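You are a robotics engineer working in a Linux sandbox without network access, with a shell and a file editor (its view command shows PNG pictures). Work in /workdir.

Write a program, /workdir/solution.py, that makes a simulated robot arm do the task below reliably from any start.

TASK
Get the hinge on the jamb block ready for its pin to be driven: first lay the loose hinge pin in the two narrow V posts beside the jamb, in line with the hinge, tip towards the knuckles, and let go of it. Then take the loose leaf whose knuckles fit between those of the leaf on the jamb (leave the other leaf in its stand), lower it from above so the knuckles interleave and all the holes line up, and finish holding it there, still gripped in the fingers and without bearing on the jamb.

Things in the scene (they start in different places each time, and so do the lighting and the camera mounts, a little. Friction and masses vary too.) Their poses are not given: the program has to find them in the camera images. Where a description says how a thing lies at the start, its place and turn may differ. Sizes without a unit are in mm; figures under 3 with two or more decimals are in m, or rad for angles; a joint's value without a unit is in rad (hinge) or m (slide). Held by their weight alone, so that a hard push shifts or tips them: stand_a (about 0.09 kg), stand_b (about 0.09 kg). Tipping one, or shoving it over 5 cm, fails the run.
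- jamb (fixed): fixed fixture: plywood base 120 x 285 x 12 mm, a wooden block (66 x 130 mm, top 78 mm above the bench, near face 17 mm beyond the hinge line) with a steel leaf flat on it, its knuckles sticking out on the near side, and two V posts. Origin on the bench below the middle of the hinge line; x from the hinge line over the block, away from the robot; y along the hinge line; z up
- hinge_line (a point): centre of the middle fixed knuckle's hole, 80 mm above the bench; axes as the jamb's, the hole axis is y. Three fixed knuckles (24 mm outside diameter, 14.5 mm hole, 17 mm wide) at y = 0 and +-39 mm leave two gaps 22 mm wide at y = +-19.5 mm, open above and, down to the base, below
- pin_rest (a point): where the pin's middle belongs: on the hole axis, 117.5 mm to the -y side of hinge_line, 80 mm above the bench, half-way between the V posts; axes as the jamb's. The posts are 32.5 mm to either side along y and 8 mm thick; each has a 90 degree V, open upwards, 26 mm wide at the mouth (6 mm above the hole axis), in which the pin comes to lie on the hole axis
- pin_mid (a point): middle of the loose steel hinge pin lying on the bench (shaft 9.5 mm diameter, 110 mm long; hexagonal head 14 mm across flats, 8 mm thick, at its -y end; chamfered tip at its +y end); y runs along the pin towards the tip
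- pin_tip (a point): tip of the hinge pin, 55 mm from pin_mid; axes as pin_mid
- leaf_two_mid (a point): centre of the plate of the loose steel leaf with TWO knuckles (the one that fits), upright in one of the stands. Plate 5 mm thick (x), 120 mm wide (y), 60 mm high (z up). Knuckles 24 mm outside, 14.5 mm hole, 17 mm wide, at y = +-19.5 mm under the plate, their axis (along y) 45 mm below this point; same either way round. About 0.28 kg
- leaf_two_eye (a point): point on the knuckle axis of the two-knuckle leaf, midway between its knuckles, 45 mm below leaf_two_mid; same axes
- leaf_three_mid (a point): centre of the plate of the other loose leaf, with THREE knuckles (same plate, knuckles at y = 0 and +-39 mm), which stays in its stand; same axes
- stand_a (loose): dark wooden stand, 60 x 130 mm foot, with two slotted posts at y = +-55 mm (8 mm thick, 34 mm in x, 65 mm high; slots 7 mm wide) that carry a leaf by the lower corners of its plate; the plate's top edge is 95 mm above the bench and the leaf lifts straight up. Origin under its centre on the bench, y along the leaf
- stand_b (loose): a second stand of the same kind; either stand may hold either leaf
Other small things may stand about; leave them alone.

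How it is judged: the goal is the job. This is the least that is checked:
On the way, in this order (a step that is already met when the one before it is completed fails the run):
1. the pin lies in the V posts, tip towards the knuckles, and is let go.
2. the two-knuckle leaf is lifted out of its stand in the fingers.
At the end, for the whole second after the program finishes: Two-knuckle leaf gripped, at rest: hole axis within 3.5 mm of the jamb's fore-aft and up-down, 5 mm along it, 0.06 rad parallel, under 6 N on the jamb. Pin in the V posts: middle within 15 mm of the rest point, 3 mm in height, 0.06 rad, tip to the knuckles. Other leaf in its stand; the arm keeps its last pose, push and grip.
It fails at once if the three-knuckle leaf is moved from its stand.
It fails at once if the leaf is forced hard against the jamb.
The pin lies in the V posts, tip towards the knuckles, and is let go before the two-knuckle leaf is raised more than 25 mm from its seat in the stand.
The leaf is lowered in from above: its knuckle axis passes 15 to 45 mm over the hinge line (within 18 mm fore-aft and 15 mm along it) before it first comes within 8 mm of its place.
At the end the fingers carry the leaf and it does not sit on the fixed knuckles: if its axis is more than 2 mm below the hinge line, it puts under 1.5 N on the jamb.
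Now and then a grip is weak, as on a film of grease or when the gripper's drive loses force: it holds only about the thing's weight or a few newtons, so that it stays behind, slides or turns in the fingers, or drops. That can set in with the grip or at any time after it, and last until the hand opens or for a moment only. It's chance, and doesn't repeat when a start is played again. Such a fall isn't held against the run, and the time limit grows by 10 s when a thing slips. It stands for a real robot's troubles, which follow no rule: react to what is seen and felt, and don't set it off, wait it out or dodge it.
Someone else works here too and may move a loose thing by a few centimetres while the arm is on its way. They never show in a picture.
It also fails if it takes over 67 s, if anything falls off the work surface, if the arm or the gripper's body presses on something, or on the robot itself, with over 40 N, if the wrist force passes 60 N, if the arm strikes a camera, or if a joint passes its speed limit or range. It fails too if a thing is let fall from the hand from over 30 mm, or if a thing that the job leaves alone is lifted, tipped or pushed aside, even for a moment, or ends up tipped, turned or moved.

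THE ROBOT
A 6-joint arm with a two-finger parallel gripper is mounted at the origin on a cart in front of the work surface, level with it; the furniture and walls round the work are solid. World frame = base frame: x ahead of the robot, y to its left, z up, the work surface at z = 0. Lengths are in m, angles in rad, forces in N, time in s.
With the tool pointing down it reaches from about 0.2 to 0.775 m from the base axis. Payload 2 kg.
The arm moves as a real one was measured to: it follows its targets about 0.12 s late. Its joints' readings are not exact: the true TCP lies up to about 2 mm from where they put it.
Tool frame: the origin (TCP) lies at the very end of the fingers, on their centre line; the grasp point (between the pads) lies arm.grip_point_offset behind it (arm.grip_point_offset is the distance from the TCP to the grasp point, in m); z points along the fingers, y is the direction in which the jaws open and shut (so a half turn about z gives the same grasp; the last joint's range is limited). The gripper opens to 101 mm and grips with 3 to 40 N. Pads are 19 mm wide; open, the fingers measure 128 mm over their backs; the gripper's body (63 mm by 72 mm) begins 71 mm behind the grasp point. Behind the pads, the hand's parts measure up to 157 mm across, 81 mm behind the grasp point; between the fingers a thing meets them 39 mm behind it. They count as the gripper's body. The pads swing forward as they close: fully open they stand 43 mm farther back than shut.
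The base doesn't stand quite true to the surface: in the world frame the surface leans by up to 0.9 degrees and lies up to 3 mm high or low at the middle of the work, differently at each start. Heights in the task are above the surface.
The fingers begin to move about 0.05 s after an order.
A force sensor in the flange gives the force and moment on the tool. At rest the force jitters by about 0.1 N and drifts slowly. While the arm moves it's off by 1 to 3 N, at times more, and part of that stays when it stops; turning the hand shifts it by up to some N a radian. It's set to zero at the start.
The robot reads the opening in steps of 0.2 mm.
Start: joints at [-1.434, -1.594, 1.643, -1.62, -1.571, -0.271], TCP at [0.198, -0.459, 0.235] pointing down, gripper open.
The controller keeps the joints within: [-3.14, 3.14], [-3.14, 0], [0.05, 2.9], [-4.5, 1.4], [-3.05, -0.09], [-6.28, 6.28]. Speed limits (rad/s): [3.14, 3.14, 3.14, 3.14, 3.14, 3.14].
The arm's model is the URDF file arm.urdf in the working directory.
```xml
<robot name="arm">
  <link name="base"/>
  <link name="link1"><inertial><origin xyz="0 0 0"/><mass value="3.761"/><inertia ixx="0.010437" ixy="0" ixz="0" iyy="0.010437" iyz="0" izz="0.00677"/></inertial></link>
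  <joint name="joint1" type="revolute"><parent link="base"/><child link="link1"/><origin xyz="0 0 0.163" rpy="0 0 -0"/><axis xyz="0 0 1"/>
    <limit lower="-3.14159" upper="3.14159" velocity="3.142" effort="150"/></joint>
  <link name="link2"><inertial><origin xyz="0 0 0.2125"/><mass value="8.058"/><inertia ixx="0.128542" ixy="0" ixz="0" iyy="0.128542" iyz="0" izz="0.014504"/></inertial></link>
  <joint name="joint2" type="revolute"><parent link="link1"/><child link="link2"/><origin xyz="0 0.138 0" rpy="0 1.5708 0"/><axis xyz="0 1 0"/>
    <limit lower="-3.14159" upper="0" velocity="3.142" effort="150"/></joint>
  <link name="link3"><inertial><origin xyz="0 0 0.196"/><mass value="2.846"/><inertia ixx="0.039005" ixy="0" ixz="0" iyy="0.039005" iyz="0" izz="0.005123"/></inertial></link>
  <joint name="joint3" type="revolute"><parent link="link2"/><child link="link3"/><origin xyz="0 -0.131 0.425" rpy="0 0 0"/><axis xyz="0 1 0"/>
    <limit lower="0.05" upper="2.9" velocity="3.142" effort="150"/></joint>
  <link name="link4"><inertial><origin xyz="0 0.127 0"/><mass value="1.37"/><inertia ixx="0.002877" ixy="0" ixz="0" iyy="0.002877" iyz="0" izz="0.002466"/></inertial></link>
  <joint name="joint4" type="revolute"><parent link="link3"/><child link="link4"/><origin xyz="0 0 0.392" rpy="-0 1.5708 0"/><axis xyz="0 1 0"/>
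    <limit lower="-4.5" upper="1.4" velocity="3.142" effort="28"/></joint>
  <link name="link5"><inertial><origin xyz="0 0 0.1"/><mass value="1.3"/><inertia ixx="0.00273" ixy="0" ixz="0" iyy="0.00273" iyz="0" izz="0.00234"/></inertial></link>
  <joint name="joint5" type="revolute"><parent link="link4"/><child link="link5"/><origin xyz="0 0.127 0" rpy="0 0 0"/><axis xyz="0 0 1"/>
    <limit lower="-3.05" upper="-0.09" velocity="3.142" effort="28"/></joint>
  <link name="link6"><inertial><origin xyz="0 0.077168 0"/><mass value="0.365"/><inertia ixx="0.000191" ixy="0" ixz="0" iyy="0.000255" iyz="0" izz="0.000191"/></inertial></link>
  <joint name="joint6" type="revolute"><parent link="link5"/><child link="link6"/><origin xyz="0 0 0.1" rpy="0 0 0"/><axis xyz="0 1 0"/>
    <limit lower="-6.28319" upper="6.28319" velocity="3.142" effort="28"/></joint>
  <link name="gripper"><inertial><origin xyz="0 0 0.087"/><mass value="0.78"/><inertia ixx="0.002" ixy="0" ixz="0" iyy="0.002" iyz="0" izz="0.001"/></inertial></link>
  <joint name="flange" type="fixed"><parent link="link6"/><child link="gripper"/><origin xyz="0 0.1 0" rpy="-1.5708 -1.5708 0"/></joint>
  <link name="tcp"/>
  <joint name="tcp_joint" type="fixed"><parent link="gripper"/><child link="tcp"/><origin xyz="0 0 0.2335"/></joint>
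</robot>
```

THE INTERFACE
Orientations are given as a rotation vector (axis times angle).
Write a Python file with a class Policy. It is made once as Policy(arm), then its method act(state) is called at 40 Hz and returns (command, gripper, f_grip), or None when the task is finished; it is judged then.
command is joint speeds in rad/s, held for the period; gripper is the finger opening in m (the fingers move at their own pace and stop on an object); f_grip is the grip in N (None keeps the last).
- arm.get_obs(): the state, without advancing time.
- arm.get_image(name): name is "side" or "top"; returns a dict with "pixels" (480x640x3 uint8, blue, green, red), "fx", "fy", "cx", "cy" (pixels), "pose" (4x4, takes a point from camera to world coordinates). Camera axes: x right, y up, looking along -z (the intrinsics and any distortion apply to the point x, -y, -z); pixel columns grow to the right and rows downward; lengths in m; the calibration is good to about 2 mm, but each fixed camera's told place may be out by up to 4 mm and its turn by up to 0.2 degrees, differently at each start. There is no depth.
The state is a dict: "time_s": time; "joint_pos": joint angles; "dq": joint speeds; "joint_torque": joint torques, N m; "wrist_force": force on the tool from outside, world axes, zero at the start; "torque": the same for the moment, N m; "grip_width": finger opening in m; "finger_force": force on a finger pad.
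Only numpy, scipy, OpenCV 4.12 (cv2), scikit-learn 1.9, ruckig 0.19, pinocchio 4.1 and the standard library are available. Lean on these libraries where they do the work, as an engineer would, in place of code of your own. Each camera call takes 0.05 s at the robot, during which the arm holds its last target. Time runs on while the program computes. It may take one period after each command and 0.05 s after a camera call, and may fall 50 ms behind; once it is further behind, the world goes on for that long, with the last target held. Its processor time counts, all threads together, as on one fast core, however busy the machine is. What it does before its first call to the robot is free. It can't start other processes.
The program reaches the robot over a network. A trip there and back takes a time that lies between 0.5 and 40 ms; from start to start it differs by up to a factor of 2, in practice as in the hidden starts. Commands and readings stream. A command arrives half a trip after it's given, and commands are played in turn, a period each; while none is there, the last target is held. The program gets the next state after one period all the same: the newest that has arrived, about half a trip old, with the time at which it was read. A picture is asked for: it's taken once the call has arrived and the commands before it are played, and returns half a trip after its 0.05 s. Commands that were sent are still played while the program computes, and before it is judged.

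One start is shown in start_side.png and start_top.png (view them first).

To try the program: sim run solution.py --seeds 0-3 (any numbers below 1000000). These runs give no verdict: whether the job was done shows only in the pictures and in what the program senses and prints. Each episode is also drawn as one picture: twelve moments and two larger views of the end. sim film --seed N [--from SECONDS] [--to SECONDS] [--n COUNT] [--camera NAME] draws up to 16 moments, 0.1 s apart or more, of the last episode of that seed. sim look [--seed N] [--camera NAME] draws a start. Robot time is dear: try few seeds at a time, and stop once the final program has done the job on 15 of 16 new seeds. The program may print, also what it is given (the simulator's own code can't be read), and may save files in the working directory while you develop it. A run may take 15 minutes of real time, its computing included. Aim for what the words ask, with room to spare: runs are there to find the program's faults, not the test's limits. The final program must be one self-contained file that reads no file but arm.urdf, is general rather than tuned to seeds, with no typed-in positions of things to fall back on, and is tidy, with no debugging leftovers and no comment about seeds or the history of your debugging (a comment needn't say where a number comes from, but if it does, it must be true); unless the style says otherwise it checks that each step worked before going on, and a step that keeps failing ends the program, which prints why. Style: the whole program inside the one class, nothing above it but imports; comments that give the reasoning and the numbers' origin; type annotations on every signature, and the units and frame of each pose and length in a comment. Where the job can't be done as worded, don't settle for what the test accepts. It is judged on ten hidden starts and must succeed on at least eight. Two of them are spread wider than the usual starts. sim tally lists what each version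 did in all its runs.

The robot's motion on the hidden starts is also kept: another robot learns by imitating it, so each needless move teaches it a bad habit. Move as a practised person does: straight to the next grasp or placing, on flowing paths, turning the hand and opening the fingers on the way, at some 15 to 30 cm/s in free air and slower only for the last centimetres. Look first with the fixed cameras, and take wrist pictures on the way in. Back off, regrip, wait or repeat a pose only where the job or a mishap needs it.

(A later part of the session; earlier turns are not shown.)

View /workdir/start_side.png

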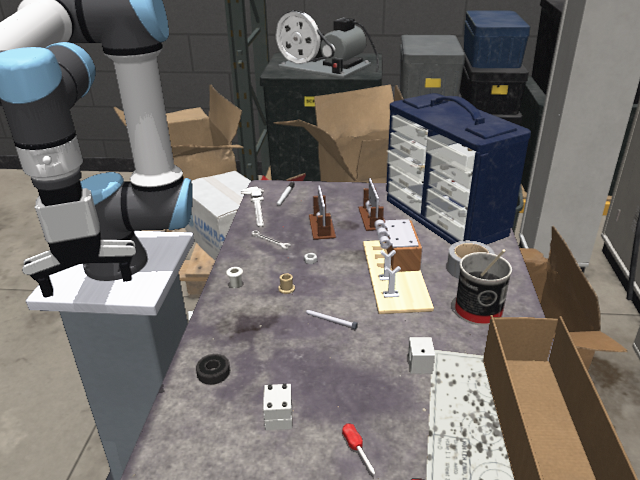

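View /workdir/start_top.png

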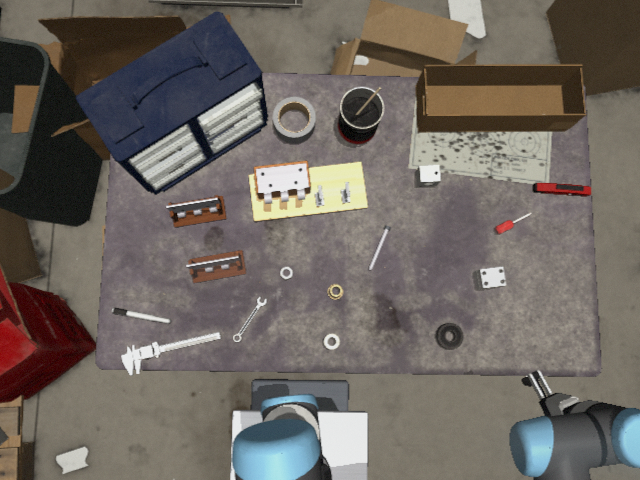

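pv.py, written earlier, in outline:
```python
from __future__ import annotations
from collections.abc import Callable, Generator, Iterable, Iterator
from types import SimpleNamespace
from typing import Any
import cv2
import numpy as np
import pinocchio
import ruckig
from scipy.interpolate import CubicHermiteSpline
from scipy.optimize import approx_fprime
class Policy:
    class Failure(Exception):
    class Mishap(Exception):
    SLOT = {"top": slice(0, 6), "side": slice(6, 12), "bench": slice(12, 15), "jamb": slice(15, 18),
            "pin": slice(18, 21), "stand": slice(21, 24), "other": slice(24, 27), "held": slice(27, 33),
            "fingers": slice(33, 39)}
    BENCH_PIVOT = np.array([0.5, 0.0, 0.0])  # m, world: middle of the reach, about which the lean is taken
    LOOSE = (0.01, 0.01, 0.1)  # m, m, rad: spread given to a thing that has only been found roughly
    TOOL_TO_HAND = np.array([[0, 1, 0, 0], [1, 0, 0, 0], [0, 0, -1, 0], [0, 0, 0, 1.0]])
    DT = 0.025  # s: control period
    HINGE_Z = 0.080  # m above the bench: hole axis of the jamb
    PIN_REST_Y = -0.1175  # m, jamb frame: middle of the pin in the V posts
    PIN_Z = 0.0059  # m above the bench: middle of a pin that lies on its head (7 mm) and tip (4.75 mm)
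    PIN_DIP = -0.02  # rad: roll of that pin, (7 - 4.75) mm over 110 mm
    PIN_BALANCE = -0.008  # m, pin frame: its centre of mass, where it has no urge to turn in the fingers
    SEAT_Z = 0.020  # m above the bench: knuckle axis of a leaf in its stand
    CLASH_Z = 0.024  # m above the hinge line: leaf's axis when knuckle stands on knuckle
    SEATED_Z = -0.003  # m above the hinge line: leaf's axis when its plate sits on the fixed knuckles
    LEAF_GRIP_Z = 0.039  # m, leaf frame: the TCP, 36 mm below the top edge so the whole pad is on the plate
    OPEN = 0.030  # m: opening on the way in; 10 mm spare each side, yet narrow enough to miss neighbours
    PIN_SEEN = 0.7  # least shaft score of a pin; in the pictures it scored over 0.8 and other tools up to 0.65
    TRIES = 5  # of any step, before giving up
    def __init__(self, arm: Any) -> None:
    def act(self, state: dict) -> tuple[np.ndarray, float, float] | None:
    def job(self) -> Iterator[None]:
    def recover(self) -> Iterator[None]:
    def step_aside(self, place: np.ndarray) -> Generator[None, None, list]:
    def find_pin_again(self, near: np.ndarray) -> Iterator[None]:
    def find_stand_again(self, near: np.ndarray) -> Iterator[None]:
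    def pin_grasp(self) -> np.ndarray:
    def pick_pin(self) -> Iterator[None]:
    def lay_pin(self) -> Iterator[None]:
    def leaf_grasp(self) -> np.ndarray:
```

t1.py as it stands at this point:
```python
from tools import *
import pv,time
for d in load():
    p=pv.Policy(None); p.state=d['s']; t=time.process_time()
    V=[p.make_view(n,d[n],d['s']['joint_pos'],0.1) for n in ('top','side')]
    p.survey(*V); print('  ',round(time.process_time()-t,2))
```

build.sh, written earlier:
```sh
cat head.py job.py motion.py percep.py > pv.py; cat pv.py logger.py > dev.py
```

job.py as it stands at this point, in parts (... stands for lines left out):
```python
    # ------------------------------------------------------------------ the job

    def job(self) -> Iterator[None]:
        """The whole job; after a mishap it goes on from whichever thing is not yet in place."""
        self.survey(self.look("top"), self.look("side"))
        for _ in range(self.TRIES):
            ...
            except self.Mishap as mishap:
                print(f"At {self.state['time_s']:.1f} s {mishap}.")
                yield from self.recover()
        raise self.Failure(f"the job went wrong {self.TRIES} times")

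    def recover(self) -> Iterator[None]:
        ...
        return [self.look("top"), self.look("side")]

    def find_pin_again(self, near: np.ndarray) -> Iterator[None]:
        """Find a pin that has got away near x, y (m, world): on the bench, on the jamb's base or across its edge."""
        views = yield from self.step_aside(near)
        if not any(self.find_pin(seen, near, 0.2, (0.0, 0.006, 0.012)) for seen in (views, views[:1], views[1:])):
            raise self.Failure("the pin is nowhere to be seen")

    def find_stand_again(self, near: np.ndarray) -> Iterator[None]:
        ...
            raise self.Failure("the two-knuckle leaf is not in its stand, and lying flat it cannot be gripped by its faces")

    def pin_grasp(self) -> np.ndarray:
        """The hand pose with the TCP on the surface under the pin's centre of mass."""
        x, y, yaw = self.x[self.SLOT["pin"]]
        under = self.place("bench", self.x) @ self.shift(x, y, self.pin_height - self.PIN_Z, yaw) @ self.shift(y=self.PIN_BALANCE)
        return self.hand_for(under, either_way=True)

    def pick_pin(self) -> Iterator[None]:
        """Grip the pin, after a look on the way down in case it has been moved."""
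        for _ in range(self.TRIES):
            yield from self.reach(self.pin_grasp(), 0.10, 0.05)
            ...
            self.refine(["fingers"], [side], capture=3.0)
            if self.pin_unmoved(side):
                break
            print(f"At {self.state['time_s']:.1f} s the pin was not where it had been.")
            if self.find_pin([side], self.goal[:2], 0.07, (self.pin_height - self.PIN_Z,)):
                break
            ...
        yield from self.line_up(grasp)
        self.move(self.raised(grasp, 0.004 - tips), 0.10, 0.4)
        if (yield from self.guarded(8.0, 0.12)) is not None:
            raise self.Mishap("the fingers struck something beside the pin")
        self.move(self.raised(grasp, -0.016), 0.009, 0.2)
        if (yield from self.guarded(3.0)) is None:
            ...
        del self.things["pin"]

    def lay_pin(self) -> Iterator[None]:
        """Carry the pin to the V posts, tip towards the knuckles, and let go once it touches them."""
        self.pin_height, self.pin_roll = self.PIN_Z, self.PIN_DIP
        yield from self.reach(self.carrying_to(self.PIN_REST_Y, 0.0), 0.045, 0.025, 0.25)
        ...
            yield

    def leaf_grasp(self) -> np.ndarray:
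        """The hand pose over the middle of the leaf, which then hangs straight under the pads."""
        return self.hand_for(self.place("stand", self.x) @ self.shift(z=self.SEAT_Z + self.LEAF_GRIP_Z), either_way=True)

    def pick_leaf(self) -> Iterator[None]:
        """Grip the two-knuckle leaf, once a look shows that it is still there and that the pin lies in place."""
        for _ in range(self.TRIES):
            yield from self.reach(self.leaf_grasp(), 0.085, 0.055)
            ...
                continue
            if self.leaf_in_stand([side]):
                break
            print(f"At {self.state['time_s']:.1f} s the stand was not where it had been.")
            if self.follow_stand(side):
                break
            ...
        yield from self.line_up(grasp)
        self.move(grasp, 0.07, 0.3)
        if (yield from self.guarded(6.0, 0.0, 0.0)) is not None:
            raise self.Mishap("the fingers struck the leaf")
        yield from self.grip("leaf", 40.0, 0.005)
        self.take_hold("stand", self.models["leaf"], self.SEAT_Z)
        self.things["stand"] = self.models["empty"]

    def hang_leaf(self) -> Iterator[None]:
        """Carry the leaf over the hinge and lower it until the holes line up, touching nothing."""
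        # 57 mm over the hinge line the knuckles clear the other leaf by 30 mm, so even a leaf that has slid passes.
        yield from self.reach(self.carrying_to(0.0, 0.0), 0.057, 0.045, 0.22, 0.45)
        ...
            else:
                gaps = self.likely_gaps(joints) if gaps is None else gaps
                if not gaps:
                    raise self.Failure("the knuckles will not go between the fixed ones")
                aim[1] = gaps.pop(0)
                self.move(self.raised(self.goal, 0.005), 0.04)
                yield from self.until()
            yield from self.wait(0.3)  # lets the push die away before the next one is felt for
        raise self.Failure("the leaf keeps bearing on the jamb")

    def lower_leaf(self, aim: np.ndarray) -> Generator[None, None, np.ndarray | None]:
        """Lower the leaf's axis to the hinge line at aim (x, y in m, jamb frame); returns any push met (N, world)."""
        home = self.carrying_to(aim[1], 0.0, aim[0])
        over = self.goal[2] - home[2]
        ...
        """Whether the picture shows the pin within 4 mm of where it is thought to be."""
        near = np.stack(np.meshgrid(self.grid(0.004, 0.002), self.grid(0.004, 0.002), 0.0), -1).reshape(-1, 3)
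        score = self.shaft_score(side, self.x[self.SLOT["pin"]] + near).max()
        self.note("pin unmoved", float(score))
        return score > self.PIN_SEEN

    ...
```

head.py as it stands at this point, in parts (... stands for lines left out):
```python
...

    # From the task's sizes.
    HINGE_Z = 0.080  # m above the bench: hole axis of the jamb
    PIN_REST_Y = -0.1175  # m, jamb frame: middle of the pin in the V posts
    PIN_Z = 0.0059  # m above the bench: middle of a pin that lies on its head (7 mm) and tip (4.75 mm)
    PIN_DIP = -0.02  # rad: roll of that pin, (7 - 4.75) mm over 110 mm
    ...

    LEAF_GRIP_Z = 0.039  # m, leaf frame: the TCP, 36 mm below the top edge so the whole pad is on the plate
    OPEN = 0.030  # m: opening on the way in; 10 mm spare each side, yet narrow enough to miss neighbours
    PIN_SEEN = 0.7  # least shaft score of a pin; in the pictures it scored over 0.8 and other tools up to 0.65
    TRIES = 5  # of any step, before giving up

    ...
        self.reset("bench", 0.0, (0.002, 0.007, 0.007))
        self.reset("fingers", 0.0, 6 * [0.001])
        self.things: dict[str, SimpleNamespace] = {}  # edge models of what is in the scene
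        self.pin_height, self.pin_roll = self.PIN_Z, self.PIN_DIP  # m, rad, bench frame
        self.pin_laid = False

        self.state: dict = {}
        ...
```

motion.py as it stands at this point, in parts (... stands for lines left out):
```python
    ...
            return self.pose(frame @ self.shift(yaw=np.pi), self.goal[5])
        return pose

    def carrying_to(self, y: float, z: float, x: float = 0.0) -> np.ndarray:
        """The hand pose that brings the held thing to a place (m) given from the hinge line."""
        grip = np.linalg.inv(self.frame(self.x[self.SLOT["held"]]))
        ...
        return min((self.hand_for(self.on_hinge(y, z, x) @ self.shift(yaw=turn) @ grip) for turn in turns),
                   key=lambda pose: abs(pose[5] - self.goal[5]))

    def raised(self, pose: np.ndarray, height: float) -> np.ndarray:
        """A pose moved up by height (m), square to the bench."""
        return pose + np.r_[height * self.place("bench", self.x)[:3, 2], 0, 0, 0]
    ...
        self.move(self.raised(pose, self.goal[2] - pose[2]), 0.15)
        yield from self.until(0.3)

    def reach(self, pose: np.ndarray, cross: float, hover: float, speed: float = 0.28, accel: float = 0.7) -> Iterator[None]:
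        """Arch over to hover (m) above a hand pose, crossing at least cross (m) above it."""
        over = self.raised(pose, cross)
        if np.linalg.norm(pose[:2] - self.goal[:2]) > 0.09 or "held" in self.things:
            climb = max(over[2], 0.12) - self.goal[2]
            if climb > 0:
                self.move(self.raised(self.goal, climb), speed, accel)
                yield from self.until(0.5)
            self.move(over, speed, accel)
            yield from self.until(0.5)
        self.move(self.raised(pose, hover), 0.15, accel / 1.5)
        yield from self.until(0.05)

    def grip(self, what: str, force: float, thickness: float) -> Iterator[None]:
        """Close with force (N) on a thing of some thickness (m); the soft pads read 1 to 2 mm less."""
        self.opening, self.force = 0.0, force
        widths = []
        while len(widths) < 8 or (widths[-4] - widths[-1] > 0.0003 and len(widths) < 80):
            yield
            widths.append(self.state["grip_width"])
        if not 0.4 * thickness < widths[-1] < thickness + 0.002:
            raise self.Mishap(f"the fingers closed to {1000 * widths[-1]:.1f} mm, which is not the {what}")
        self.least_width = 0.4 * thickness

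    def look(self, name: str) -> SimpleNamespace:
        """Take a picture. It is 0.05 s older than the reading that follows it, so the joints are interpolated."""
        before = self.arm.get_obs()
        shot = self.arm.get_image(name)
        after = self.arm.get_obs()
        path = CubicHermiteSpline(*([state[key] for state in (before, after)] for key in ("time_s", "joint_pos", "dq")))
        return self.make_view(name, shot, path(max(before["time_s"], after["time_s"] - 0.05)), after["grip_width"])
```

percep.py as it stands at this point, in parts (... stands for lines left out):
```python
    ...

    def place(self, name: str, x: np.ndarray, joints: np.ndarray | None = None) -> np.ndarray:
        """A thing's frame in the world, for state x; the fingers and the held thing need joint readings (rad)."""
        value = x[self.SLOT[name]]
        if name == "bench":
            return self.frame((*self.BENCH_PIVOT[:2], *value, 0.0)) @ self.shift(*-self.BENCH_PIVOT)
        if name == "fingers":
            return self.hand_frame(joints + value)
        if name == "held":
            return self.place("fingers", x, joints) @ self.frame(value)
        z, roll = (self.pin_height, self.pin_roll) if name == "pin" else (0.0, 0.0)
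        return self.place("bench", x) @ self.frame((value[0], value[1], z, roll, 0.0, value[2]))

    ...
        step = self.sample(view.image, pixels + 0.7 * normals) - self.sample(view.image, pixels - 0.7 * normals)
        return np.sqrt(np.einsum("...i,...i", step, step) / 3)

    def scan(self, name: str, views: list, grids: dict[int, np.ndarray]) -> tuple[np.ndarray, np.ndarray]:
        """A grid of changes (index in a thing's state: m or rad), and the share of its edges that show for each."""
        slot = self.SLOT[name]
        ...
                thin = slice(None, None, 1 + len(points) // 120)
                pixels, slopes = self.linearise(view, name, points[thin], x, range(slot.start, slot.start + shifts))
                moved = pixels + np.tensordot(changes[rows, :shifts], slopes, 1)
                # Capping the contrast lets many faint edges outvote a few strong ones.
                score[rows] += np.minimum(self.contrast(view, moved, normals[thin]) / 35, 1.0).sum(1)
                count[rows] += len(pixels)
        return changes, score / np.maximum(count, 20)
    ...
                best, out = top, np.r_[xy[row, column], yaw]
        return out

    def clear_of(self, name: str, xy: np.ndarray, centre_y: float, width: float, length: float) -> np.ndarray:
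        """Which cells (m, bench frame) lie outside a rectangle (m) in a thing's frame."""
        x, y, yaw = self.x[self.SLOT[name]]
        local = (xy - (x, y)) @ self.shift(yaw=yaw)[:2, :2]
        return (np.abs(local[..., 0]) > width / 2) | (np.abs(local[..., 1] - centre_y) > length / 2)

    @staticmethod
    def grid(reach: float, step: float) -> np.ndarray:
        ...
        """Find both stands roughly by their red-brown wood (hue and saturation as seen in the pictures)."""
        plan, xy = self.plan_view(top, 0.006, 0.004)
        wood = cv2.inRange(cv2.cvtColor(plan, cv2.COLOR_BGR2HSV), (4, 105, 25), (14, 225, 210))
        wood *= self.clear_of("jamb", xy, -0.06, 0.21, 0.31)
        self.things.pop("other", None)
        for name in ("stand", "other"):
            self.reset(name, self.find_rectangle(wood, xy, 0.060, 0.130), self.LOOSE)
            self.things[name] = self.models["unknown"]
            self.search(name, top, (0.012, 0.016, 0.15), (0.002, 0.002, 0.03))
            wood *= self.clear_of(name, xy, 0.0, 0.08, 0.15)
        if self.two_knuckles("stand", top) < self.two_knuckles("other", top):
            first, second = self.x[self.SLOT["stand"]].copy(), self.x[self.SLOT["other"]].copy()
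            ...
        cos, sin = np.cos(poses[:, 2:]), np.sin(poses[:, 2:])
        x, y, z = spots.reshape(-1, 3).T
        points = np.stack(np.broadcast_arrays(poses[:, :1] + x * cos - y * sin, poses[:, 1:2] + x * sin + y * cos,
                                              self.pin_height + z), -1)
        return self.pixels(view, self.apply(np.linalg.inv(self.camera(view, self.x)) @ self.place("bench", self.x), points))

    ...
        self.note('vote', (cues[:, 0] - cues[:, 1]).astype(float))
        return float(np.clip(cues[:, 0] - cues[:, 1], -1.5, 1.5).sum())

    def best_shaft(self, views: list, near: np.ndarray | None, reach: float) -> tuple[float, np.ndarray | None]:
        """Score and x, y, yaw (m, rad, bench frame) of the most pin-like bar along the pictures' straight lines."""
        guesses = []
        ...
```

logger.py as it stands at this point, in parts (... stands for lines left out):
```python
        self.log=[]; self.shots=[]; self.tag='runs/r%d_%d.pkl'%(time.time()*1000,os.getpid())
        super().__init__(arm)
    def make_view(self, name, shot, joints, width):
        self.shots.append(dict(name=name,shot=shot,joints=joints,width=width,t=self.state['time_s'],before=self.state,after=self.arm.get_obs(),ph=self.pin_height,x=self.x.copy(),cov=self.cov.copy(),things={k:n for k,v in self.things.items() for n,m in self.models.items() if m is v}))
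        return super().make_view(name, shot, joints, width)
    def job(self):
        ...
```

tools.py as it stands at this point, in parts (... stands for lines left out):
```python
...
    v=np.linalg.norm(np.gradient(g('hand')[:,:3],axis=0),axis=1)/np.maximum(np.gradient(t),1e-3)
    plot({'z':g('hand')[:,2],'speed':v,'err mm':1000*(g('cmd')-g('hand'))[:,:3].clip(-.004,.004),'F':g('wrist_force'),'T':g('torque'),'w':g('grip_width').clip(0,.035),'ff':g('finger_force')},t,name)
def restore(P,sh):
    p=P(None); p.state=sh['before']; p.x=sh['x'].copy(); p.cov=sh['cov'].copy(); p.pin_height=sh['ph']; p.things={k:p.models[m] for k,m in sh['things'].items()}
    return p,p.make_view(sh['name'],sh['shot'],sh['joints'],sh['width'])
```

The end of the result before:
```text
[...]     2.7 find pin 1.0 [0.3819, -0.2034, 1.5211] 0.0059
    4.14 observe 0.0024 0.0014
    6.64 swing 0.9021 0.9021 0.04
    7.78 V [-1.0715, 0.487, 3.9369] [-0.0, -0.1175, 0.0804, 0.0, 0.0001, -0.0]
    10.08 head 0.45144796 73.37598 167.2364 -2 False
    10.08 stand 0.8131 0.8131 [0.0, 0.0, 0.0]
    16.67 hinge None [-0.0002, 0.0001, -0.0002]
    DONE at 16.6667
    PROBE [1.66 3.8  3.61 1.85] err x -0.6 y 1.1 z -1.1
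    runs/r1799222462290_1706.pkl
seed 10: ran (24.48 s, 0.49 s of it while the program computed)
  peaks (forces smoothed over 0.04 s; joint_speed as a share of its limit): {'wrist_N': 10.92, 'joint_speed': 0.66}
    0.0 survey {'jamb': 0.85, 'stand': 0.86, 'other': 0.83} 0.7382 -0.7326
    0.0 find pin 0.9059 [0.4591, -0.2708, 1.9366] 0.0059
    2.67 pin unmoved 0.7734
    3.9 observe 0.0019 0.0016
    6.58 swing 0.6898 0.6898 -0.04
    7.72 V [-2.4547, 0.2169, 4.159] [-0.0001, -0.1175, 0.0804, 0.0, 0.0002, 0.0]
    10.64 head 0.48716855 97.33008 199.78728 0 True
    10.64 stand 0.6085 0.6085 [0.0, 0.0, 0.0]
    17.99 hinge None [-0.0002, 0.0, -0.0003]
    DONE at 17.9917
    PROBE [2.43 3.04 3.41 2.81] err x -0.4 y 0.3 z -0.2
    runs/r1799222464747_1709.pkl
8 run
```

```bash
cd /workdir; cat > t7.py <<'E'
from tools import *
import pv,sys,os
pv.Policy.note=lambda *a:None
np.set_printoptions(suppress=True,linewidth=200)
for f in sorted(glob.glob('runs/*.pkl')):
  R=pickle.load(open(f,'rb'))
  if 'joints' not in R['shots'][0]: continue
  S=[s for s in R['shots'] if s['name']=='side']
  out=[]
  for sh in S[1:7]:
    p,v=restore(pv.Policy,sh); p.x[:18]=R['x'][:18]; p.x[33:]=R['x'][33:]
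    pts,nr=p.edges(v,'fingers',p.x); px=p.pixels(v,p.apply(p.in_camera(v,'fingers',p.x),pts))
    g=np.arange(-2,2.01,.1); sl=np.stack(np.meshgrid(g,g),-1).reshape(-1,1,2)
    b=sl[np.minimum(p.contrast(v,px+sl,nr),80).sum(1).argmax(),0]
    vz=(p.hand_frame(sh['after']['joint_pos'])-p.hand_frame(sh['before']['joint_pos']))[2,3]
    out.append('w%2.0f dz%5.1f (%4.1f %4.1f)'%(sh['width']*1000,vz*1000,*b))
  print(f[-8:-4],' | '.join(out), round(S[1]['after']['time_s']-S[1]['before']['time_s'],3))
for f,t in (('1511',1.6),('1512',1.2),('1703',1.9),('1706',1.8)):
  R=run(f); l=min(R['log'],key=lambda l:abs(l['time_s']-t)); print(np.linalg.norm(l['hand'][:3]-[*R['shots'][2]['x'][18:20],0]))
print([(round(l['time_s'],2),l['grip_width'],round(l['finger_force'],1)) for l in run('1700')['log'] if 4<l['time_s']<4.8])
E
python t7.py
cat > t8.py <<'E'
from tools import *
import pv,sys,os
pv.Policy.note=lambda *a:None
np.set_printoptions(suppress=True,linewidth=200)
for f in sorted(glob.glob('runs/*.pkl')):
  R=pickle.load(open(f,'rb'))
  if 'joints' not in R['shots'][0]: continue
  S=[s for s in R['shots'] if s['name']=='side']
  I=[i for i,s in enumerate(S) if s['things'].get('held')=='pin']
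  if not I: continue
  r=[]
  for sh in (S[I[0]+1],S[0],S[1]):
    p,v=restore(pv.Policy,dict(S[I[0]+1],shot=sh['shot']))
    p.things['pin']=p.models['pin']; p.pin_height=.08; p.pin_roll=0; F=p.shift(*p.x[15:17],yaw=p.x[17])@p.shift(y=-.1175); p.x[18:21]=F[0,3],F[1,3],p.x[17]
    best=0
    for dy in p.grid(.014,.002):
      x=p.x.copy(); x[18:20]+=dy*F[:2,1]; pts,nr=p.edges(v,'pin',x); px=p.pixels(v,p.apply(p.in_camera(v,'pin',x),pts))
      c=np.minimum(p.contrast(v,px[None],nr)[0]/35,1); 
      seen=p.in_camera(v,'pin',x); ang=np.arange(8)*np.pi/4
      ring=lambda r:np.c_[r*np.cos(ang),0*ang-.063,r*np.sin(ang)]
      g=p.sample(v.log_grey*0+np.log(v.image.mean(2)+10),p.pixels(v,p.apply(seen,np.array([ring(.0035),ring(.012)]))))
      blob=np.sort(g[1]-g[0].max())[2]
      if dy==-.014: e=c.mean(); b=blob
      e=max(e,c.mean()); b=max(b,blob)
    r.append((round(float(e),2),round(float(b),2)))
  print(f[-8:-4],r)
E
python t8.py
```

```text
1507 w30 dz -2.1 (-0.1 -0.4) | w 7 dz -0.9 ( 0.0  0.4) | w30 dz -2.0 ( 0.3  0.0) | w 4 dz -0.1 (-0.1  0.3) | w 4 dz -0.0 (-0.1  0.4) 0.067
1511 w30 dz -2.3 ( 0.2  0.0) | w30 dz -0.1 ( 0.1  0.1) | w 7 dz -1.0 (-0.1  0.1) | w30 dz -2.4 ( 0.2 -0.3) | w 4 dz -0.1 (-0.1  0.0) | w 4 dz  0.0 ( 0.0 -0.1) 0.067
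1512 w30 dz -2.1 ( 0.0 -0.4) | w30 dz -0.0 ( 0.0  0.0) | w 7 dz -0.9 ( 0.0  0.0) | w30 dz -2.0 (-0.1  0.4) | w 4 dz -0.1 ( 0.0  0.1) | w 4 dz -0.0 ( 0.1  0.1) 0.067
1515 w30 dz -1.9 (-0.1 -0.2) | w30 dz  0.0 ( 0.0  0.1) | w30 dz -2.1 ( 0.0 -0.1) | w30 dz  0.0 ( 0.0  0.0) | w30 dz -1.9 ( 0.0 -0.2) | w30 dz  0.0 ( 0.1 -0.1) 0.058
1664 w30 dz -1.9 ( 0.0 -0.6) | w 7 dz -1.6 ( 0.0 -0.2) | w30 dz -2.0 ( 0.1 -0.5) | w 4 dz -1.3 (-0.1 -0.5) | w 4 dz -0.0 ( 0.2 -0.2) 0.058
1670 w30 dz -2.1 (-0.1  0.0) | w 7 dz -1.6 (-0.1  0.1) | w30 dz -2.0 ( 0.3 -0.3) | w 4 dz -1.2 (-0.3 -0.1) | w 4 dz  0.0 ( 0.0  0.0) 0.067
1671 w30 dz -2.1 ( 0.0 -0.2) | w 7 dz -1.6 ( 0.2  0.1) | w30 dz -2.1 ( 0.0  0.3) | w 4 dz -1.3 ( 0.0  0.1) | w 4 dz  0.0 ( 0.4  0.4) 0.067
1666 w30 dz -2.1 (-0.1  0.0) | w 7 dz -1.8 ( 0.1  0.0) | w30 dz -2.1 ( 0.0 -0.3) | w 4 dz -1.3 (-0.4  0.2) | w 4 dz  0.0 (-0.3  0.3) 0.067
1700 w30 dz -2.0 ( 0.0 -0.3) | w30 dz  0.0 (-0.1 -0.4) | w30 dz -2.2 ( 0.0 -0.2) | w 7 dz -1.6 (-0.1 -0.2) | w30 dz -2.0 ( 0.1  0.4) | w 4 dz -1.1 (-0.4  0.1) 0.067
1703 w30 dz -2.1 ( 0.0 -0.2) | w 7 dz -1.8 (-0.2  0.1) | w30 dz -2.0 ( 0.1  0.4) | w30 dz  0.0 ( 0.2  0.1) | w30 dz -1.9 (-0.1 -0.1) | w30 dz -0.0 (-0.1 -0.1) 0.067
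1706 w30 dz -2.0 ( 0.1 -0.6) | w 7 dz -1.8 (-0.2 -0.3) | w30 dz -2.1 ( 0.1 -0.4) | w 4 dz -1.3 ( 0.0 -0.3) | w 4 dz  0.0 (-0.4  0.1) 0.067
1709 w30 dz -1.9 (-0.1 -0.6) | w 7 dz -1.8 ( 0.0 -0.5) | w30 dz -2.0 ( 0.2  0.1) | w 4 dz -1.3 (-0.1 -0.3) | w 4 dz -0.0 (-0.1 -0.2) 0.058
0.20893649211075682
0.31394899327967224
0.1815090955464024
0.20023837851136636
[(4.01, 0.0228, 0.0), (4.03, 0.0196, 0.0), (4.06, 0.0166, 0.0), (4.08, 0.0134, 0.0), (4.11, 0.0102, 0.1), (4.13, 0.0076, 19.5), (4.16, 0.0074, 22.5), (4.18, 0.0074, 22.5), (4.21, 0.0074, 22.5), (4.23, 0.0074, 22.5), (4.26, 0.0074, 22.5), (4.28, 0.0074, 22.5), (4.31, 0.0074, 22.5), (4.33, 0.0076, 20.6), (4.36, 0.0082, 12.8), (4.38, 0.008400000000000001, 11.8), (4.41, 0.008400000000000001, 11.1), (4.43, 0.008400000000000001, 10.7), (4.46, 0.008400000000000001, 10.7), (4.48, 0.008400000000000001, 10.6), (4.51, 0.008400000000000001, 10.5), (4.53, 0.008400000000000001, 10.4), (4.56, 0.008400000000000001, 10.2), (4.58, 0.008400000000000001, 10.0), (4.61, 0.008400000000000001, 9.1), (4.63, 0.008, 6.4), (4.66, 0.003, 0.0), (4.68, 0.0004, 0.0), (4.71, 0.0, 0.0), (4.73, 0.0012000000000000001, 0.0), (4.76, 0.004, 0.0), (4.78, 0.007200000000000001, 0.0)]
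1507 [(0.71, 0.81), (0.39, -0.25), (0.39, -0.25)]
1511 [(0.74, 0.76), (0.39, -0.15), (0.4, -0.15)]
1512 [(0.86, 1.1), (0.61, 0.49), (0.61, 0.48)]
1664 [(0.74, 0.44), (0.43, -0.21), (0.44, -0.21)]
1670 [(0.76, 0.76), (0.45, -0.21), (0.46, -0.21)]
1671 [(0.87, 0.82), (0.46, 0.07), (0.37, -0.01)]
1666 [(0.74, 0.66), (0.43, -0.18), (0.58, 0.2)]
1700 [(0.79, 0.63), (0.56, -0.35), (0.57, -0.35)]
1703 [(0.88, 0.61), (0.52, -0.05), (0.53, -0.05)]
1706 [(0.92, 0.56), (0.48, 0.0), (0.48, 0.01)]
1709 [(0.68, 0.49), (0.3, -0.04), (0.3, -0.04)]
```

```bash
cd /workdir; cat > job.py <<'E'
    # ------------------------------------------------------------------ the job

    def job(self) -> Iterator[None]:
        """The whole job; after a mishap it goes on from whichever thing is not yet in place."""
        self.survey(self.look("top"), self.look("side"))
        for _ in range(self.TRIES):
            try:
                if not self.pin_laid:
                    yield from self.pick_pin()
                    yield from self.lay_pin()
                yield from self.pick_leaf()
                yield from self.hang_leaf()
                self.report("the pin lies in the posts and the leaf is held in the hinge")
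                return
            except self.Mishap as mishap:
                self.report(str(mishap))
                yield from self.recover()
        raise self.Failure(f"the job went wrong {self.TRIES} times")

    def report(self, text: str) -> None:
        """Tell the operator what has happened."""
        print(f"At {self.state['time_s']:.1f} s {text}.")

    def pin_grasp(self) -> np.ndarray:
        """The hand pose with the TCP on the surface under the pin's centre of mass."""
        x, y, yaw = self.x[self.SLOT["pin"]]
        under = self.place("bench", self.x) @ self.shift(x, y, self.pin_floor, yaw) @ self.shift(y=self.PIN_BALANCE)
        return self.hand_for(under, either_way=True)

    def pick_pin(self) -> Iterator[None]:
        """Grip the pin, after a look on the way down in case it has been moved."""
        # From 75 mm up the fingers do not hide the pin's far end from the side camera.
        yield from self.reach(self.pin_grasp(), 0.115, 0.075)
        side = self.look("side")
        self.refine(["fingers"], [side], capture=3.0)
        if not self.pin_unmoved(side):
            self.report("the pin was not where it had been")
            if not self.find_pin([side], self.goal[:2], 0.07, (self.pin_floor,)):
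                yield from self.find_pin_again(self.goal[:2])
                yield from self.reach(self.pin_grasp(), 0.115, 0.075)

        # The pads have only 4 mm of height in which to catch the shaft, so the bench is felt for.
        grasp, tips = self.pin_grasp(), self.setback(self.OPEN)
        by_base = self.near_base(self.x[self.SLOT["pin"]][:2], 0.03)
        yield from self.line_up(grasp)
        self.move(self.raised(grasp, 0.0065 - tips + by_base * (self.BASE_Z - self.pin_floor)), 0.15, 0.5)
        if (yield from self.guarded(8.0, 0.12)) is not None:
            raise self.Mishap("the fingers struck something beside the pin")
        self.move(self.raised(grasp, -0.010 - self.pin_floor), 0.010, 0.2)
        if (yield from self.guarded(3.0)) is None:
            raise self.Mishap("no bench was felt under the pin")
        joints = self.state["joint_pos"]
        if not by_base:
            self.observe(lambda x: self.relative("fingers", "bench", x, joints)[2] + tips, 0.0005)
        self.move(self.raised(self.goal, tips + 0.0005), 0.05)  # the pads swing down as they close
        yield from self.wait(0.1)
        yield from self.grip("pin", 25.0, 0.0095)
        self.take_hold("pin", self.models["pin"], 0.0)
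        del self.things["pin"]

    def lay_pin(self) -> Iterator[None]:
        """Carry the pin to the V posts, tip towards the knuckles, and let go once it touches them."""
        yield from self.reach(self.carrying_to(0.0, self.PIN_REST_Y), 0.045, 0.025, 0.25)
        side = self.look("side")
        self.refine(["fingers"], [side], capture=1.5)
        # A weak grip may have let the pin swing. The posts level a small swing; the wrist undoes a large one.
        swings, scores = self.scan("held", [side], {3: self.grid(0.6, 0.04)})
        self.note("swing", scores[np.abs(swings[:, 3]) < 0.15].max(), scores.max(), swings[scores.argmax(), 3])
        if scores.max() > scores[np.abs(swings[:, 3]) < 0.15].max() + 0.1:
            self.report("the pin had swung in the fingers")
            self.x[self.SLOT["held"]] += swings[scores.argmax()]
        rest = self.carrying_to(0.0, self.PIN_REST_Y)
        yield from self.line_up(rest)
        self.move(self.raised(rest, 0.004), 0.06, 0.4)
        if (yield from self.guarded(4.0, 0.12)) is None:
            self.move(self.raised(rest, -0.005), 0.012, 0.2)
            yield from self.guarded(2.5)
        self.note("V", self.relative("held", "jamb", self.x, self.state["joint_pos"]))
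        del self.things["held"]
        self.pin_laid = True  # confirmed in the next picture, before the leaf is touched
        yield from self.release(self.OPEN, 0.014)

    def leaf_grasp(self) -> np.ndarray:
        """The hand pose over the middle of the leaf, which then hangs straight under the pads."""
        middle = self.place("stand", self.x) @ self.shift(z=self.SEAT_Z + self.LEAF_GRIP_Z)
        return self.hand_for(middle, either_way=True)

    def pick_leaf(self) -> Iterator[None]:
        """Grip the two-knuckle leaf, once a look shows that it is still there and that the pin lies in place."""
        yield from self.reach(self.leaf_grasp(), 0.085, 0.058)
        side = self.look("side")
        self.refine(["fingers"], [side], capture=1.5)
        if not self.pin_in_posts(side):
            self.pin_laid = False
            raise self.Mishap("the pin was not seen in the posts")
        if not self.leaf_in_stand([side]):
            self.report("the stand was not where it had been")
            if not self.follow_stand(side):
                yield from self.find_stand_again()
                yield from self.reach(self.leaf_grasp(), 0.085, 0.058)
        grasp = self.leaf_grasp()
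        yield from self.line_up(grasp)
        self.move(grasp, 0.08, 0.3)
        if (yield from self.guarded(6.0, lag=0.0)) is not None:
            raise self.Mishap("the fingers struck the leaf")
        yield from self.grip("leaf", 40.0, 0.005)
        self.take_hold("stand", self.models["leaf"], self.SEAT_Z)
        self.things["stand"] = self.models["empty"]

    def hang_leaf(self) -> Iterator[None]:
        """Carry the leaf over the hinge and lower it until the holes line up, touching nothing."""
        # 57 mm over the hinge line the knuckles clear the other leaf by 30 mm, so even a leaf that has slid passes.
        yield from self.reach(self.carrying_to(0.0, 0.0), 0.057, 0.045, 0.22, 0.45)
        self.refine(["fingers"], [self.look("side")], capture=1.5)
        aim = np.zeros(2)  # m, jamb frame: x, y of the leaf's axis, as corrected by touch
        gaps, between = None, False
        for _ in range(2 * self.TRIES):
            push = yield from self.lower_leaf(aim)
            joints = self.state["joint_pos"]
            at = self.relative("held", "jamb", self.x, joints)[:3] - (0, 0, self.HINGE_Z)
            self.note("hinge", push, at)
            if push is None:
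                if self.grip_is_firm():
                    return
                continue
            push = push @ self.place("jamb", self.x)[:3, :3]
            if np.linalg.norm(push[:2]) > abs(push[2]):
                # Only a leaf that is between the knuckles can be pushed sideways; give way by most of the play.
                self.report("the leaf rubbed on the jamb")
                aim, between = at[:2] + 0.002 * push[:2] / np.linalg.norm(push[:2]), True
                yield from self.line_up(self.carrying_to(*aim))
            elif between or at[2] < self.CLASH_Z - 0.005:
                yield from self.lift_off_seat(at[2] - self.SEATED_Z)
            else:
                self.report("knuckle met knuckle")
                gaps = self.likely_gaps(joints) if gaps is None else gaps
                if not gaps:
                    raise self.Failure("the knuckles will not go between the fixed ones")
                aim[1] = gaps.pop(0)
                self.move(self.raised(self.goal, 0.005), 0.04)
            yield from self.until()
            yield from self.wait(0.3)  # the push must die away before the next one can be felt
        raise self.Failure("the leaf keeps bearing on the jamb")

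    def lower_leaf(self, aim: np.ndarray) -> Generator[None, None, np.ndarray | None]:
        """Lower the leaf's axis to the hinge line at aim (x, y in m, jamb frame); returns any push met (N, world)."""
        home = self.carrying_to(*aim)
        over = self.goal[2] - home[2]
        self.move(self.raised(home, min(over, self.CLASH_Z + 0.006)), 0.045 if over > 0.035 else 0.015, 0.3)
        push = yield from self.guarded(3.5, 0.15)
        if push is None:
            # In a weak grip the leaf goes on down to the fixed knuckles, where it can be gripped afresh.
            self.move(self.raised(home, 0.0 if self.grip_is_firm() else 2 * self.SEATED_Z), 0.02, 0.2)
            push = yield from self.guarded(2.0, lag=0.4)  # setting it down takes its 2.7 N off the sensor
        return push

    def likely_gaps(self, joints: np.ndarray) -> list[float]:
        """With knuckle standing on knuckle at joints (rad): which y (m, jamb frame) to try, likeliest first.

        The side picture mixes height and y; now that the height is known, it hints at which way y is off.
        The gap leaves a window of 5 mm, so steps of 4 mm cannot miss it.
        """
        before = self.relative("held", "jamb", self.x, joints)[1]
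        self.observe(lambda x: self.relative("held", "jamb", x, joints)[2] - self.HINGE_Z - self.CLASH_Z, 0.0005)
        now = self.relative("held", "jamb", self.x, joints)[1]
        return [now - np.copysign(1, now - before) * step for step in (0.004, -0.004, 0.008, -0.008, 0.0)]

    def lift_off_seat(self, early: float) -> Iterator[None]:
        """Raise a leaf whose plate has met the fixed knuckles early (m) by the 3 mm that line up the holes.

        A leaf that has slid or is weakly held is first gripped afresh while the knuckles carry and level it.
        """
        self.report(f"the leaf sat on the knuckles {1000 * early:.0f} mm early")
        held = self.x[self.SLOT["held"]]
        held[2] -= early
        slid = -self.LEAF_GRIP_Z - held[2]
        if early > 0.0025 or not self.grip_is_firm():
            yield from self.release(0.011, 0.009)  # open so little that the fingers keep the leaf upright
            self.move(self.raised(self.goal, -slid), 0.06, 0.3)
            yield from self.until()
            yield from self.grip("leaf", 40.0, 0.005)
            held[2] += slid
        self.move(self.raised(self.goal, -self.SEATED_Z), 0.02, 0.2)

    # ------------------------------------------------------------------ after a mishap

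    def recover(self) -> Iterator[None]:
        """Stop, open the hand and find again the thing that is wanted next."""
        self.things.pop("held", None)
        self.brake()
        yield from self.release(self.OPEN, 0.0)
        yield from self.until()
        lost_at = self.goal[:2].copy()
        if self.pin_laid:
            self.things["stand"] = self.models["stand"]
            if np.linalg.norm(lost_at - self.x[self.SLOT["stand"]][:2]) > 0.03:
                yield from self.find_stand_again()
            return  # still over the stand, where picking begins with a look
        if self.pin_near(lost_at, 0.02) and self.goal[2] < 0.06:
            return  # the pin has stayed behind; picking begins with a look
        yield from self.rise_to(0.125)
        yield from self.wait(0.2)  # the pin may still be bouncing
        side = self.look("side")
        self.pin_laid = self.pin_in_posts(side)
        if not self.pin_laid and not self.find_pin([side], lost_at, 0.1):
            yield from self.find_pin_again(lost_at)

    def pin_near(self, xy: np.ndarray, reach: float) -> bool:
        """Whether the pin was last seen lying within reach (m) of x, y (m, bench frame)."""
        return np.linalg.norm(xy - self.x[self.SLOT["pin"]][:2]) < reach

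    def step_aside(self, xy: np.ndarray) -> Generator[None, None, list]:
        """Take both pictures with x, y (m, world) in view.

        The hand goes to the right of the top camera's line of sight, as the forearm trails on that side,
        and above the side camera's.
        """
        yield from self.rise_to(0.135, 0.3)
        self.move(np.r_[min(xy[0], 0.55), 0.6 * xy[1] - 0.2, 0.24, self.goal[3:]], 0.28)
        yield from self.until()
        return [self.look("top"), self.look("side")]

    def find_pin_again(self, near: np.ndarray) -> Iterator[None]:
        """Find a pin that has got away near x, y (m, world): on the bench, on the jamb's base or across its edge."""
        views = yield from self.step_aside(near)
        floors = (0.0, self.BASE_Z / 2, self.BASE_Z)
        if not (self.find_pin(views, floors=floors) or self.find_pin(views[:1], floors=floors)):
            raise self.Failure("the pin is nowhere to be seen")

    def find_stand_again(self) -> Iterator[None]:
        """Find the two-knuckle leaf in its stand afresh with both cameras."""
        views = yield from self.step_aside(self.x[self.SLOT["stand"]][:2])
        self.find_stands(views[0])
        self.refine(["stand", "other"], views, capture=1.5)
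        if self.two_knuckles("stand", views[0]) < 0.4 or not self.leaf_in_stand(views):
            raise self.Failure("the two-knuckle leaf is out of its stand, where its faces cannot be gripped")

    def note(self, *a):
        print(round(self.state["time_s"], 2), *[np.round(v, 4).tolist() if isinstance(v, (np.ndarray, float)) else v for v in a])

    # ------------------------------------------------------------------ checks in the side picture

    def pin_unmoved(self, side: SimpleNamespace) -> bool:
        """Whether the picture shows the pin within 4 mm of where it was, about as well as anywhere near."""
        slides = self.pin_slides()
        scores = self.shaft_score(side, self.x[self.SLOT["pin"]] + slides)
        here = scores[np.abs(slides).max(1) < 0.004].max()
        self.note("pin unmoved", float(here), float(scores.max()))
        return here > max(0.5, scores.max() - 0.1)

    def pin_in_posts(self, side: SimpleNamespace) -> bool:
        """Whether the pin's outline shows within 14 mm of its place in the posts.

        The posts have edges of their own there, so the first picture is the yardstick: with
        the pin in place the share of edges that show was at least 0.2 higher.
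        """
        self.things["laid"] = self.models["pin"]
        points, normals = self.edges(side, "laid", self.x)
        del self.things["laid"]
        slid = points + self.grid(0.014, 0.002)[:, None, None] * (0.0, 1.0, 0.0)
        pixels = self.pixels(side, self.apply(self.in_camera(side, "laid", self.x), slid))
        if len(points) < 20:
            return False
        now, empty = (self.support(view, pixels, normals).mean(1).max() for view in (side, self.first["side"]))
        self.note("in posts", float(now), float(empty))
        return now > max(empty + 0.1, 0.55)

    def leaf_in_stand(self, views: list) -> bool:
        """Whether the stand with its leaf fits the pictures best where it is thought to be (0.6 to 0.85 if so)."""
        changes, scores = self.scan("stand", views, {0: self.grid(0.048, 0.003), 1: self.grid(0.048, 0.004)})
        here = scores[np.abs(changes).max(1) < 0.001][0]
        self.note("stand", here, scores.max(), changes[scores.argmax()])
        return here > max(0.5, scores.max() - 0.03)

    def follow_stand(self, side: SimpleNamespace) -> bool:
        """Find a stand that has been moved a few cm; returns whether it fits the picture well there."""
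        x, cov = self.x.copy(), self.cov.copy()
        self.reset("stand", x[self.SLOT["stand"]], self.LOOSE)
        self.search("stand", side, (0.048, 0.048, 0.3), (0.003, 0.006, 0.075))
        self.search("stand", side, (0.003, 0.008, 0.06), (0.001, 0.002, 0.02))
        found = self.refine(["stand"], [side])["stand"]
        apart = np.linalg.norm((self.x[self.SLOT["stand"]] - self.x[self.SLOT["other"]])[:2])
        self.note("follow", found, (self.x - x)[21:24], apart)
        if found > 0.7 and apart > 0.05:
            return True
        self.x, self.cov = x, cov
        return False

E
python - <<'E'
s=open('head.py').read()
s=s.replace("        self.pin_height, self.pin_roll = self.PIN_Z, self.PIN_DIP  # m, rad, bench frame\n","        self.first: dict[str, SimpleNamespace] = {}  # the first picture of each camera\n        self.pin_start: np.ndarray | None = None  # m, bench frame: x, y of the pin in those\n        self.pin_floor = 0.0  # m above the bench: what the loose pin lies on\n")
s=s.replace("    PIN_REST_Y =","    BASE_Z = 0.012  # m above the bench: top of the jamb's base\n    PIN_REST_Y =")
s=s.replace("in the pictures it scored over 0.8 and other tools up to 0.65","at the start it scored 0.9 or more, and other tools up to 0.65")
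open('head.py','w').write(s)

s=open('motion.py').read()
a=s.index('    def carrying_to'); b=s.index('    def raised')
s=s[:a]+'''    def carrying_to(self, x: float, y: float) -> np.ndarray:
        """The hand pose that lays the held thing along the hinge line at x, y (m, jamb frame)."""
        place = self.place("jamb", self.x) @ self.shift(x, y, self.HINGE_Z)
        grip = np.linalg.inv(self.frame(self.x[self.SLOT["held"]]))
        turns = (0.0, np.pi) if self.things["held"] is self.models["leaf"] else (0.0,)  # a leaf fits either way round
        return min((self.hand_for(place @ self.shift(yaw=turn) @ grip) for turn in turns),
                   key=lambda pose: abs(pose[5] - self.goal[5]))

'''+s[b:]
a=s.index('    def grip(self'); b=s.index('    def look(self')
s=s[:a]+'''    def grip(self, what: str, force: float, thickness: float) -> Iterator[None]:
        """Close with force (N) on a thing of some thickness (m), and again if the grip is felt to be weak."""
        for _ in range(self.TRIES):
            self.opening, self.force = 0.0, force
            widths = []
            while len(widths) < 8 or widths[-4] - widths[-1] > 0.0003:
                yield
                widths.append(self.state["grip_width"])
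            if not 0.4 * thickness < widths[-1] < thickness + 0.002:  # the soft pads read 1 to 2 mm less
                raise self.Mishap(f"the fingers closed to {1000 * widths[-1]:.1f} mm, which is not the {what}")
            if self.grip_is_firm():
                self.least_width = 0.4 * thickness
                return
            self.report(f"the grip on the {what} was weak")
            yield from self.release(thickness + 0.008, thickness + 0.006)
        raise self.Failure("the gripper gives too little force")

    def grip_is_firm(self) -> bool:
        """Whether the pads press with at least 0.4 of the force ordered; a sound grip reads about 0.85."""
        return self.state["finger_force"] > 0.4 * self.force

    def release(self, opening: float, enough: float) -> Iterator[None]:
        """Open the fingers to opening (m), and go on as soon as they have passed enough (m)."""
        self.least_width, self.opening = -1.0, opening
        for _ in range(round(1.0 / self.DT)):
            if self.state["grip_width"] >= enough - 0.0005:
                return
            yield
        raise self.Failure("the fingers will not open")

'''+s[b:]
a=s.index('    def reach(self'); b=s.index('    def grip(self')
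s=s[:a]+'''    def reach(self, pose: np.ndarray, cross: float, hover: float, speed: float = 0.28,
              accel: float = 0.7) -> Iterator[None]:
        """Arch over to hover (m) above a hand pose, crossing at least cross (m) above it, at speed (m/s).

        Each leg begins 0.5 s before the last one ends, so the path has no corners.
        """
        over = self.raised(pose, cross)
        if np.linalg.norm(pose[:2] - self.goal[:2]) > 0.04:
            climb = max(over[2], 0.12) - self.goal[2]  # 0.12 m is well over the knuckles and the leaves
            if climb > 0:
                self.move(self.raised(self.goal, climb), speed, accel)
                yield from self.until(0.5)
            self.move(over, speed, accel)
            yield from self.until(0.5)
        self.move(self.raised(pose, hover), 0.15, accel / 1.5)
        yield from self.until(0.05)

'''+s[b:]
open('motion.py','w').write(s)

s=open('percep.py').read()
s=s.replace('''        value = x[self.SLOT[name]]
        if name == "bench":''','''        if name == "laid":  # the pin where it belongs
            return self.place("jamb", x) @ self.shift(y=self.PIN_REST_Y, z=self.HINGE_Z)
        value = x[self.SLOT[name]]
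        if name == "bench":''')
s=s.replace("(self.pin_height, self.pin_roll) if","(self.pin_floor + self.PIN_Z, self.PIN_DIP) if")
s=s.replace('''    def scan(self''','''    def support(self, view: SimpleNamespace, pixels: np.ndarray, normals: np.ndarray) -> np.ndarray:
        """How well (0 to 1) an edge shows at each pixel; the cap lets many faint edges outvote a few strong ones."""
        return np.minimum(self.contrast(view, pixels, normals) / 35, 1.0)

    def scan(self''')
s=s.replace('''                # Capping the contrast lets many faint edges outvote a few strong ones.
                score[rows] += np.minimum(self.contrast(view, moved, normals[thin]) / 35, 1.0).sum(1)''','''                score[rows] += self.support(view, moved, normals[thin]).sum(1)''')
s=s.replace("self.pin_height + z), -1)","self.pin_floor + self.PIN_Z + z), -1)")
a=s.index('    def best_shaft')
s=s[:a]+'''    def pin_slides(self) -> np.ndarray:
        """A grid of changes in x, y, yaw (m, rad) that slide the pin up to 45 mm without turning it."""
        return np.stack(np.meshgrid(self.grid(0.045, 0.003), self.grid(0.045, 0.003), 0.0), -1).reshape(-1, 3)

    def near_base(self, xy: np.ndarray, margin: float) -> np.ndarray:
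        """Which x, y (m, bench frame) lie over the jamb's base or within margin (m) of it."""
        return ~self.clear_of("jamb", xy, (0.025, -0.060), 0.120 + 2 * margin, 0.285 + 2 * margin)

    def pin_score(self, view: SimpleNamespace, poses: np.ndarray) -> np.ndarray:
        """The shaft score of each x, y, yaw (m, rad, bench frame), less what speaks against its being the pin."""
        score = self.shaft_score(view, poses)
        if self.pin_start is not None:  # a bar that lay there from the start is some other tool
            elsewhere = np.linalg.norm(poses[:, :2] - self.pin_start, axis=1) > 0.05
            score -= elsewhere * np.maximum(self.shaft_score(self.first[view.name], poses) - 0.2, 0.0)
        return score * (self.near_base(poses[:, :2], 0.05) | (self.pin_floor == 0))

    def pin_guesses(self, view: SimpleNamespace, near: np.ndarray | None, reach: float) -> np.ndarray:
        """x, y, yaw (m, rad, bench frame) of a pin beside each straight line in the picture, and by its last place."""
        guesses = list(self.x[self.SLOT["pin"]] + self.pin_slides())
        plan, xy = self.plan_view(view, self.pin_floor + self.PIN_Z, 0.002, near, reach + 0.07)
        lines = cv2.createLineSegmentDetector().detect(plan[..., 0].copy())[0]
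        for start, end in [] if lines is None else xy[0, 0] + 0.002 * lines.reshape(-1, 2, 2):
            length = np.linalg.norm(end - start)
            if 0.03 < length < 0.135:
                dx, dy = (end - start) / length
                x, y = (start + end) / 2
                guesses += [(x + slide * dx + side * dy, y + slide * dy - side * dx, np.arctan2(-dx, dy))
                            for slide in self.grid(max(0.12 - length, 0.012) / 2, 0.004) for side in (-0.004, 0.004)]
        return np.array(guesses)

    def best_shaft(self, views: list, near: np.ndarray | None, reach: float) -> tuple[float, np.ndarray]:
        """Score and x, y, yaw (m, rad, bench frame) of the most pin-like bar within reach (m) of near."""
        guesses = np.vstack([self.pin_guesses(view, near, reach) for view in views])
        scores = np.max([self.pin_score(view, guesses) for view in views], axis=0)
        around = np.stack(np.meshgrid(self.grid(0.008, 0.002), self.grid(0.008, 0.002), self.grid(0.03, 0.03)), -1)
        results = []
        for _ in range(6):
            poses = guesses[scores.argmax()] + around.reshape(-1, 3)
            scores[np.linalg.norm(guesses[:, :2] - poses[:, :2].mean(0), axis=1) < 0.02] = -1.0
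            each = np.mean([self.pin_score(view, poses) for view in views], axis=0)
            pose = poses[each > each.max() - 0.03].mean(0)
            middle = np.array([[*pose[:2], self.pin_floor + self.PIN_Z]])
            doubts = [0.4 * self.capped(view, pose) + self.hidden(middle, view.told[:3, 3], view.solids)[0]
                      for view in views]
            results.append((float(each.max() - np.mean(doubts)), pose))
        return max(results, key=lambda result: result[0])

    def find_pin(self, views: list, near: np.ndarray | None = None, reach: float = np.inf,
                 floors: tuple = (0.0,)) -> bool:
        """Find the pin within reach of near (m, bench frame), lying on one of the floors (m above the bench)."""
        results = []
        for floor in floors:
            self.pin_floor = floor
            results.append((*self.best_shaft(views, near, reach), floor))
        score, pose, self.pin_floor = max(results, key=lambda result: result[0])
        self.note("find pin", score, pose, self.pin_floor)
        if score < self.PIN_SEEN:
            return False
        if sum(self.head_vote(view, pose) for view in views) < 0:
            pose[2] += np.pi
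        self.reset("pin", pose, (0.005, 0.005, 0.03))
        self.things["pin"] = self.models["pin"]
        self.refine(["pin"], views, capture=0.75)
        return True

    def survey(self, top: SimpleNamespace, side: SimpleNamespace) -> None:
        """Find everything in the first two pictures."""
        self.first = {"top": top, "side": side}
        self.find_jamb(top)
        found = self.refine(["jamb"], [top, side], capture=6.0)
        self.find_stands(top)
        found |= self.refine(["stand", "other"], [top, side], capture=2.25)
        self.note("survey", {k: round(v, 2) for k, v in found.items()}, self.two_knuckles("stand", top), self.two_knuckles("other", top))
        for name in ("jamb", "stand"):
            if found[name] < 0.5:  # about 0.8 when the fit is right
                raise self.Failure(f"the {name} was not found")
        if self.two_knuckles("stand", top) - self.two_knuckles("other", top) < 0.4:
            raise self.Failure("the two leaves cannot be told apart")
        if not (self.find_pin([top, side]) or self.find_pin([top])):
            raise self.Failure("the pin was not found")
        self.pin_start = self.x[self.SLOT["pin"]][:2].copy()
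'''
s=s.replace('''centre_y: float, width: float, length: float) -> np.ndarray:
        """Which cells (m, bench frame) lie outside a rectangle (m) in a thing's frame."""''','''centre: tuple, width: float, length: float) -> np.ndarray:
        """Which x, y (m, bench frame) lie outside a rectangle given in a thing's frame (m)."""''')
s=s.replace('''[:2, :2]
        return (np.abs(local[..., 0]) > width / 2) | (np.abs(local[..., 1] - centre_y) > length / 2)''','''[:2, :2] - centre
        return (np.abs(local[..., 0]) > width / 2) | (np.abs(local[..., 1]) > length / 2)''')
s=s.replace('wood *= self.clear_of("jamb", xy, -0.06, 0.21, 0.31)','wood *= ~self.near_base(xy, 0.015)').replace('self.clear_of(name, xy, 0.0, 0.08, 0.15)','self.clear_of(name, xy, (0.0, 0.0), 0.08, 0.15)')
open('percep.py','w').write(s)
s=open('logger.py').read().replace("ph=self.pin_height","ph=self.pin_floor+self.PIN_Z"); open('logger.py','w').write(s)
s=open('tools.py').read().replace("p.pin_height=sh['ph']","p.pin_floor=sh['ph']-p.PIN_Z"); open('tools.py','w').write(s)
E
sh build.sh; python t1.py | grep -e find -e rror| cut -d' ' -f4 | tr '\n' ' '
python - <<'E'
from tools import *
for f in sorted(glob.glob('runs/*.pkl'))[6:]:
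  R=pickle.load(open(f,'rb')); L=R['log']; F=np.array([l['wrist_force'] for l in L]); t=np.array([l['time_s'] for l in L])
  S=[s for s in R['shots'] if s['things'].get('held')=='leaf']
  if len(S)<2: continue
  P=np.array([np.linalg.norm(F[i]-np.median(F[max(i-19,0):max(i-7,1)],0)) for i in range(len(F))])
  a=S[0]['t']; print(f[-8:],P[(t>a)&(t<a+.5)].max().round(2),P[(t>a+.5)&(t<S[1]['t'])].max().round(2))
E
```

```text
0.9818 0.9642 0.9576 0.9822 0.926 0.9501 1.0 0.911 0.9862 1.0 0.9971 0.9059 0.9482 0.9878 1664.pkl 1.17 1.18
1670.pkl 1.21 1.07
1671.pkl 1.57 1.38
1666.pkl 1.3 1.28
1700.pkl 1.34 1.34
1706.pkl 0.92 1.13
1709.pkl 1.42 1.32
```

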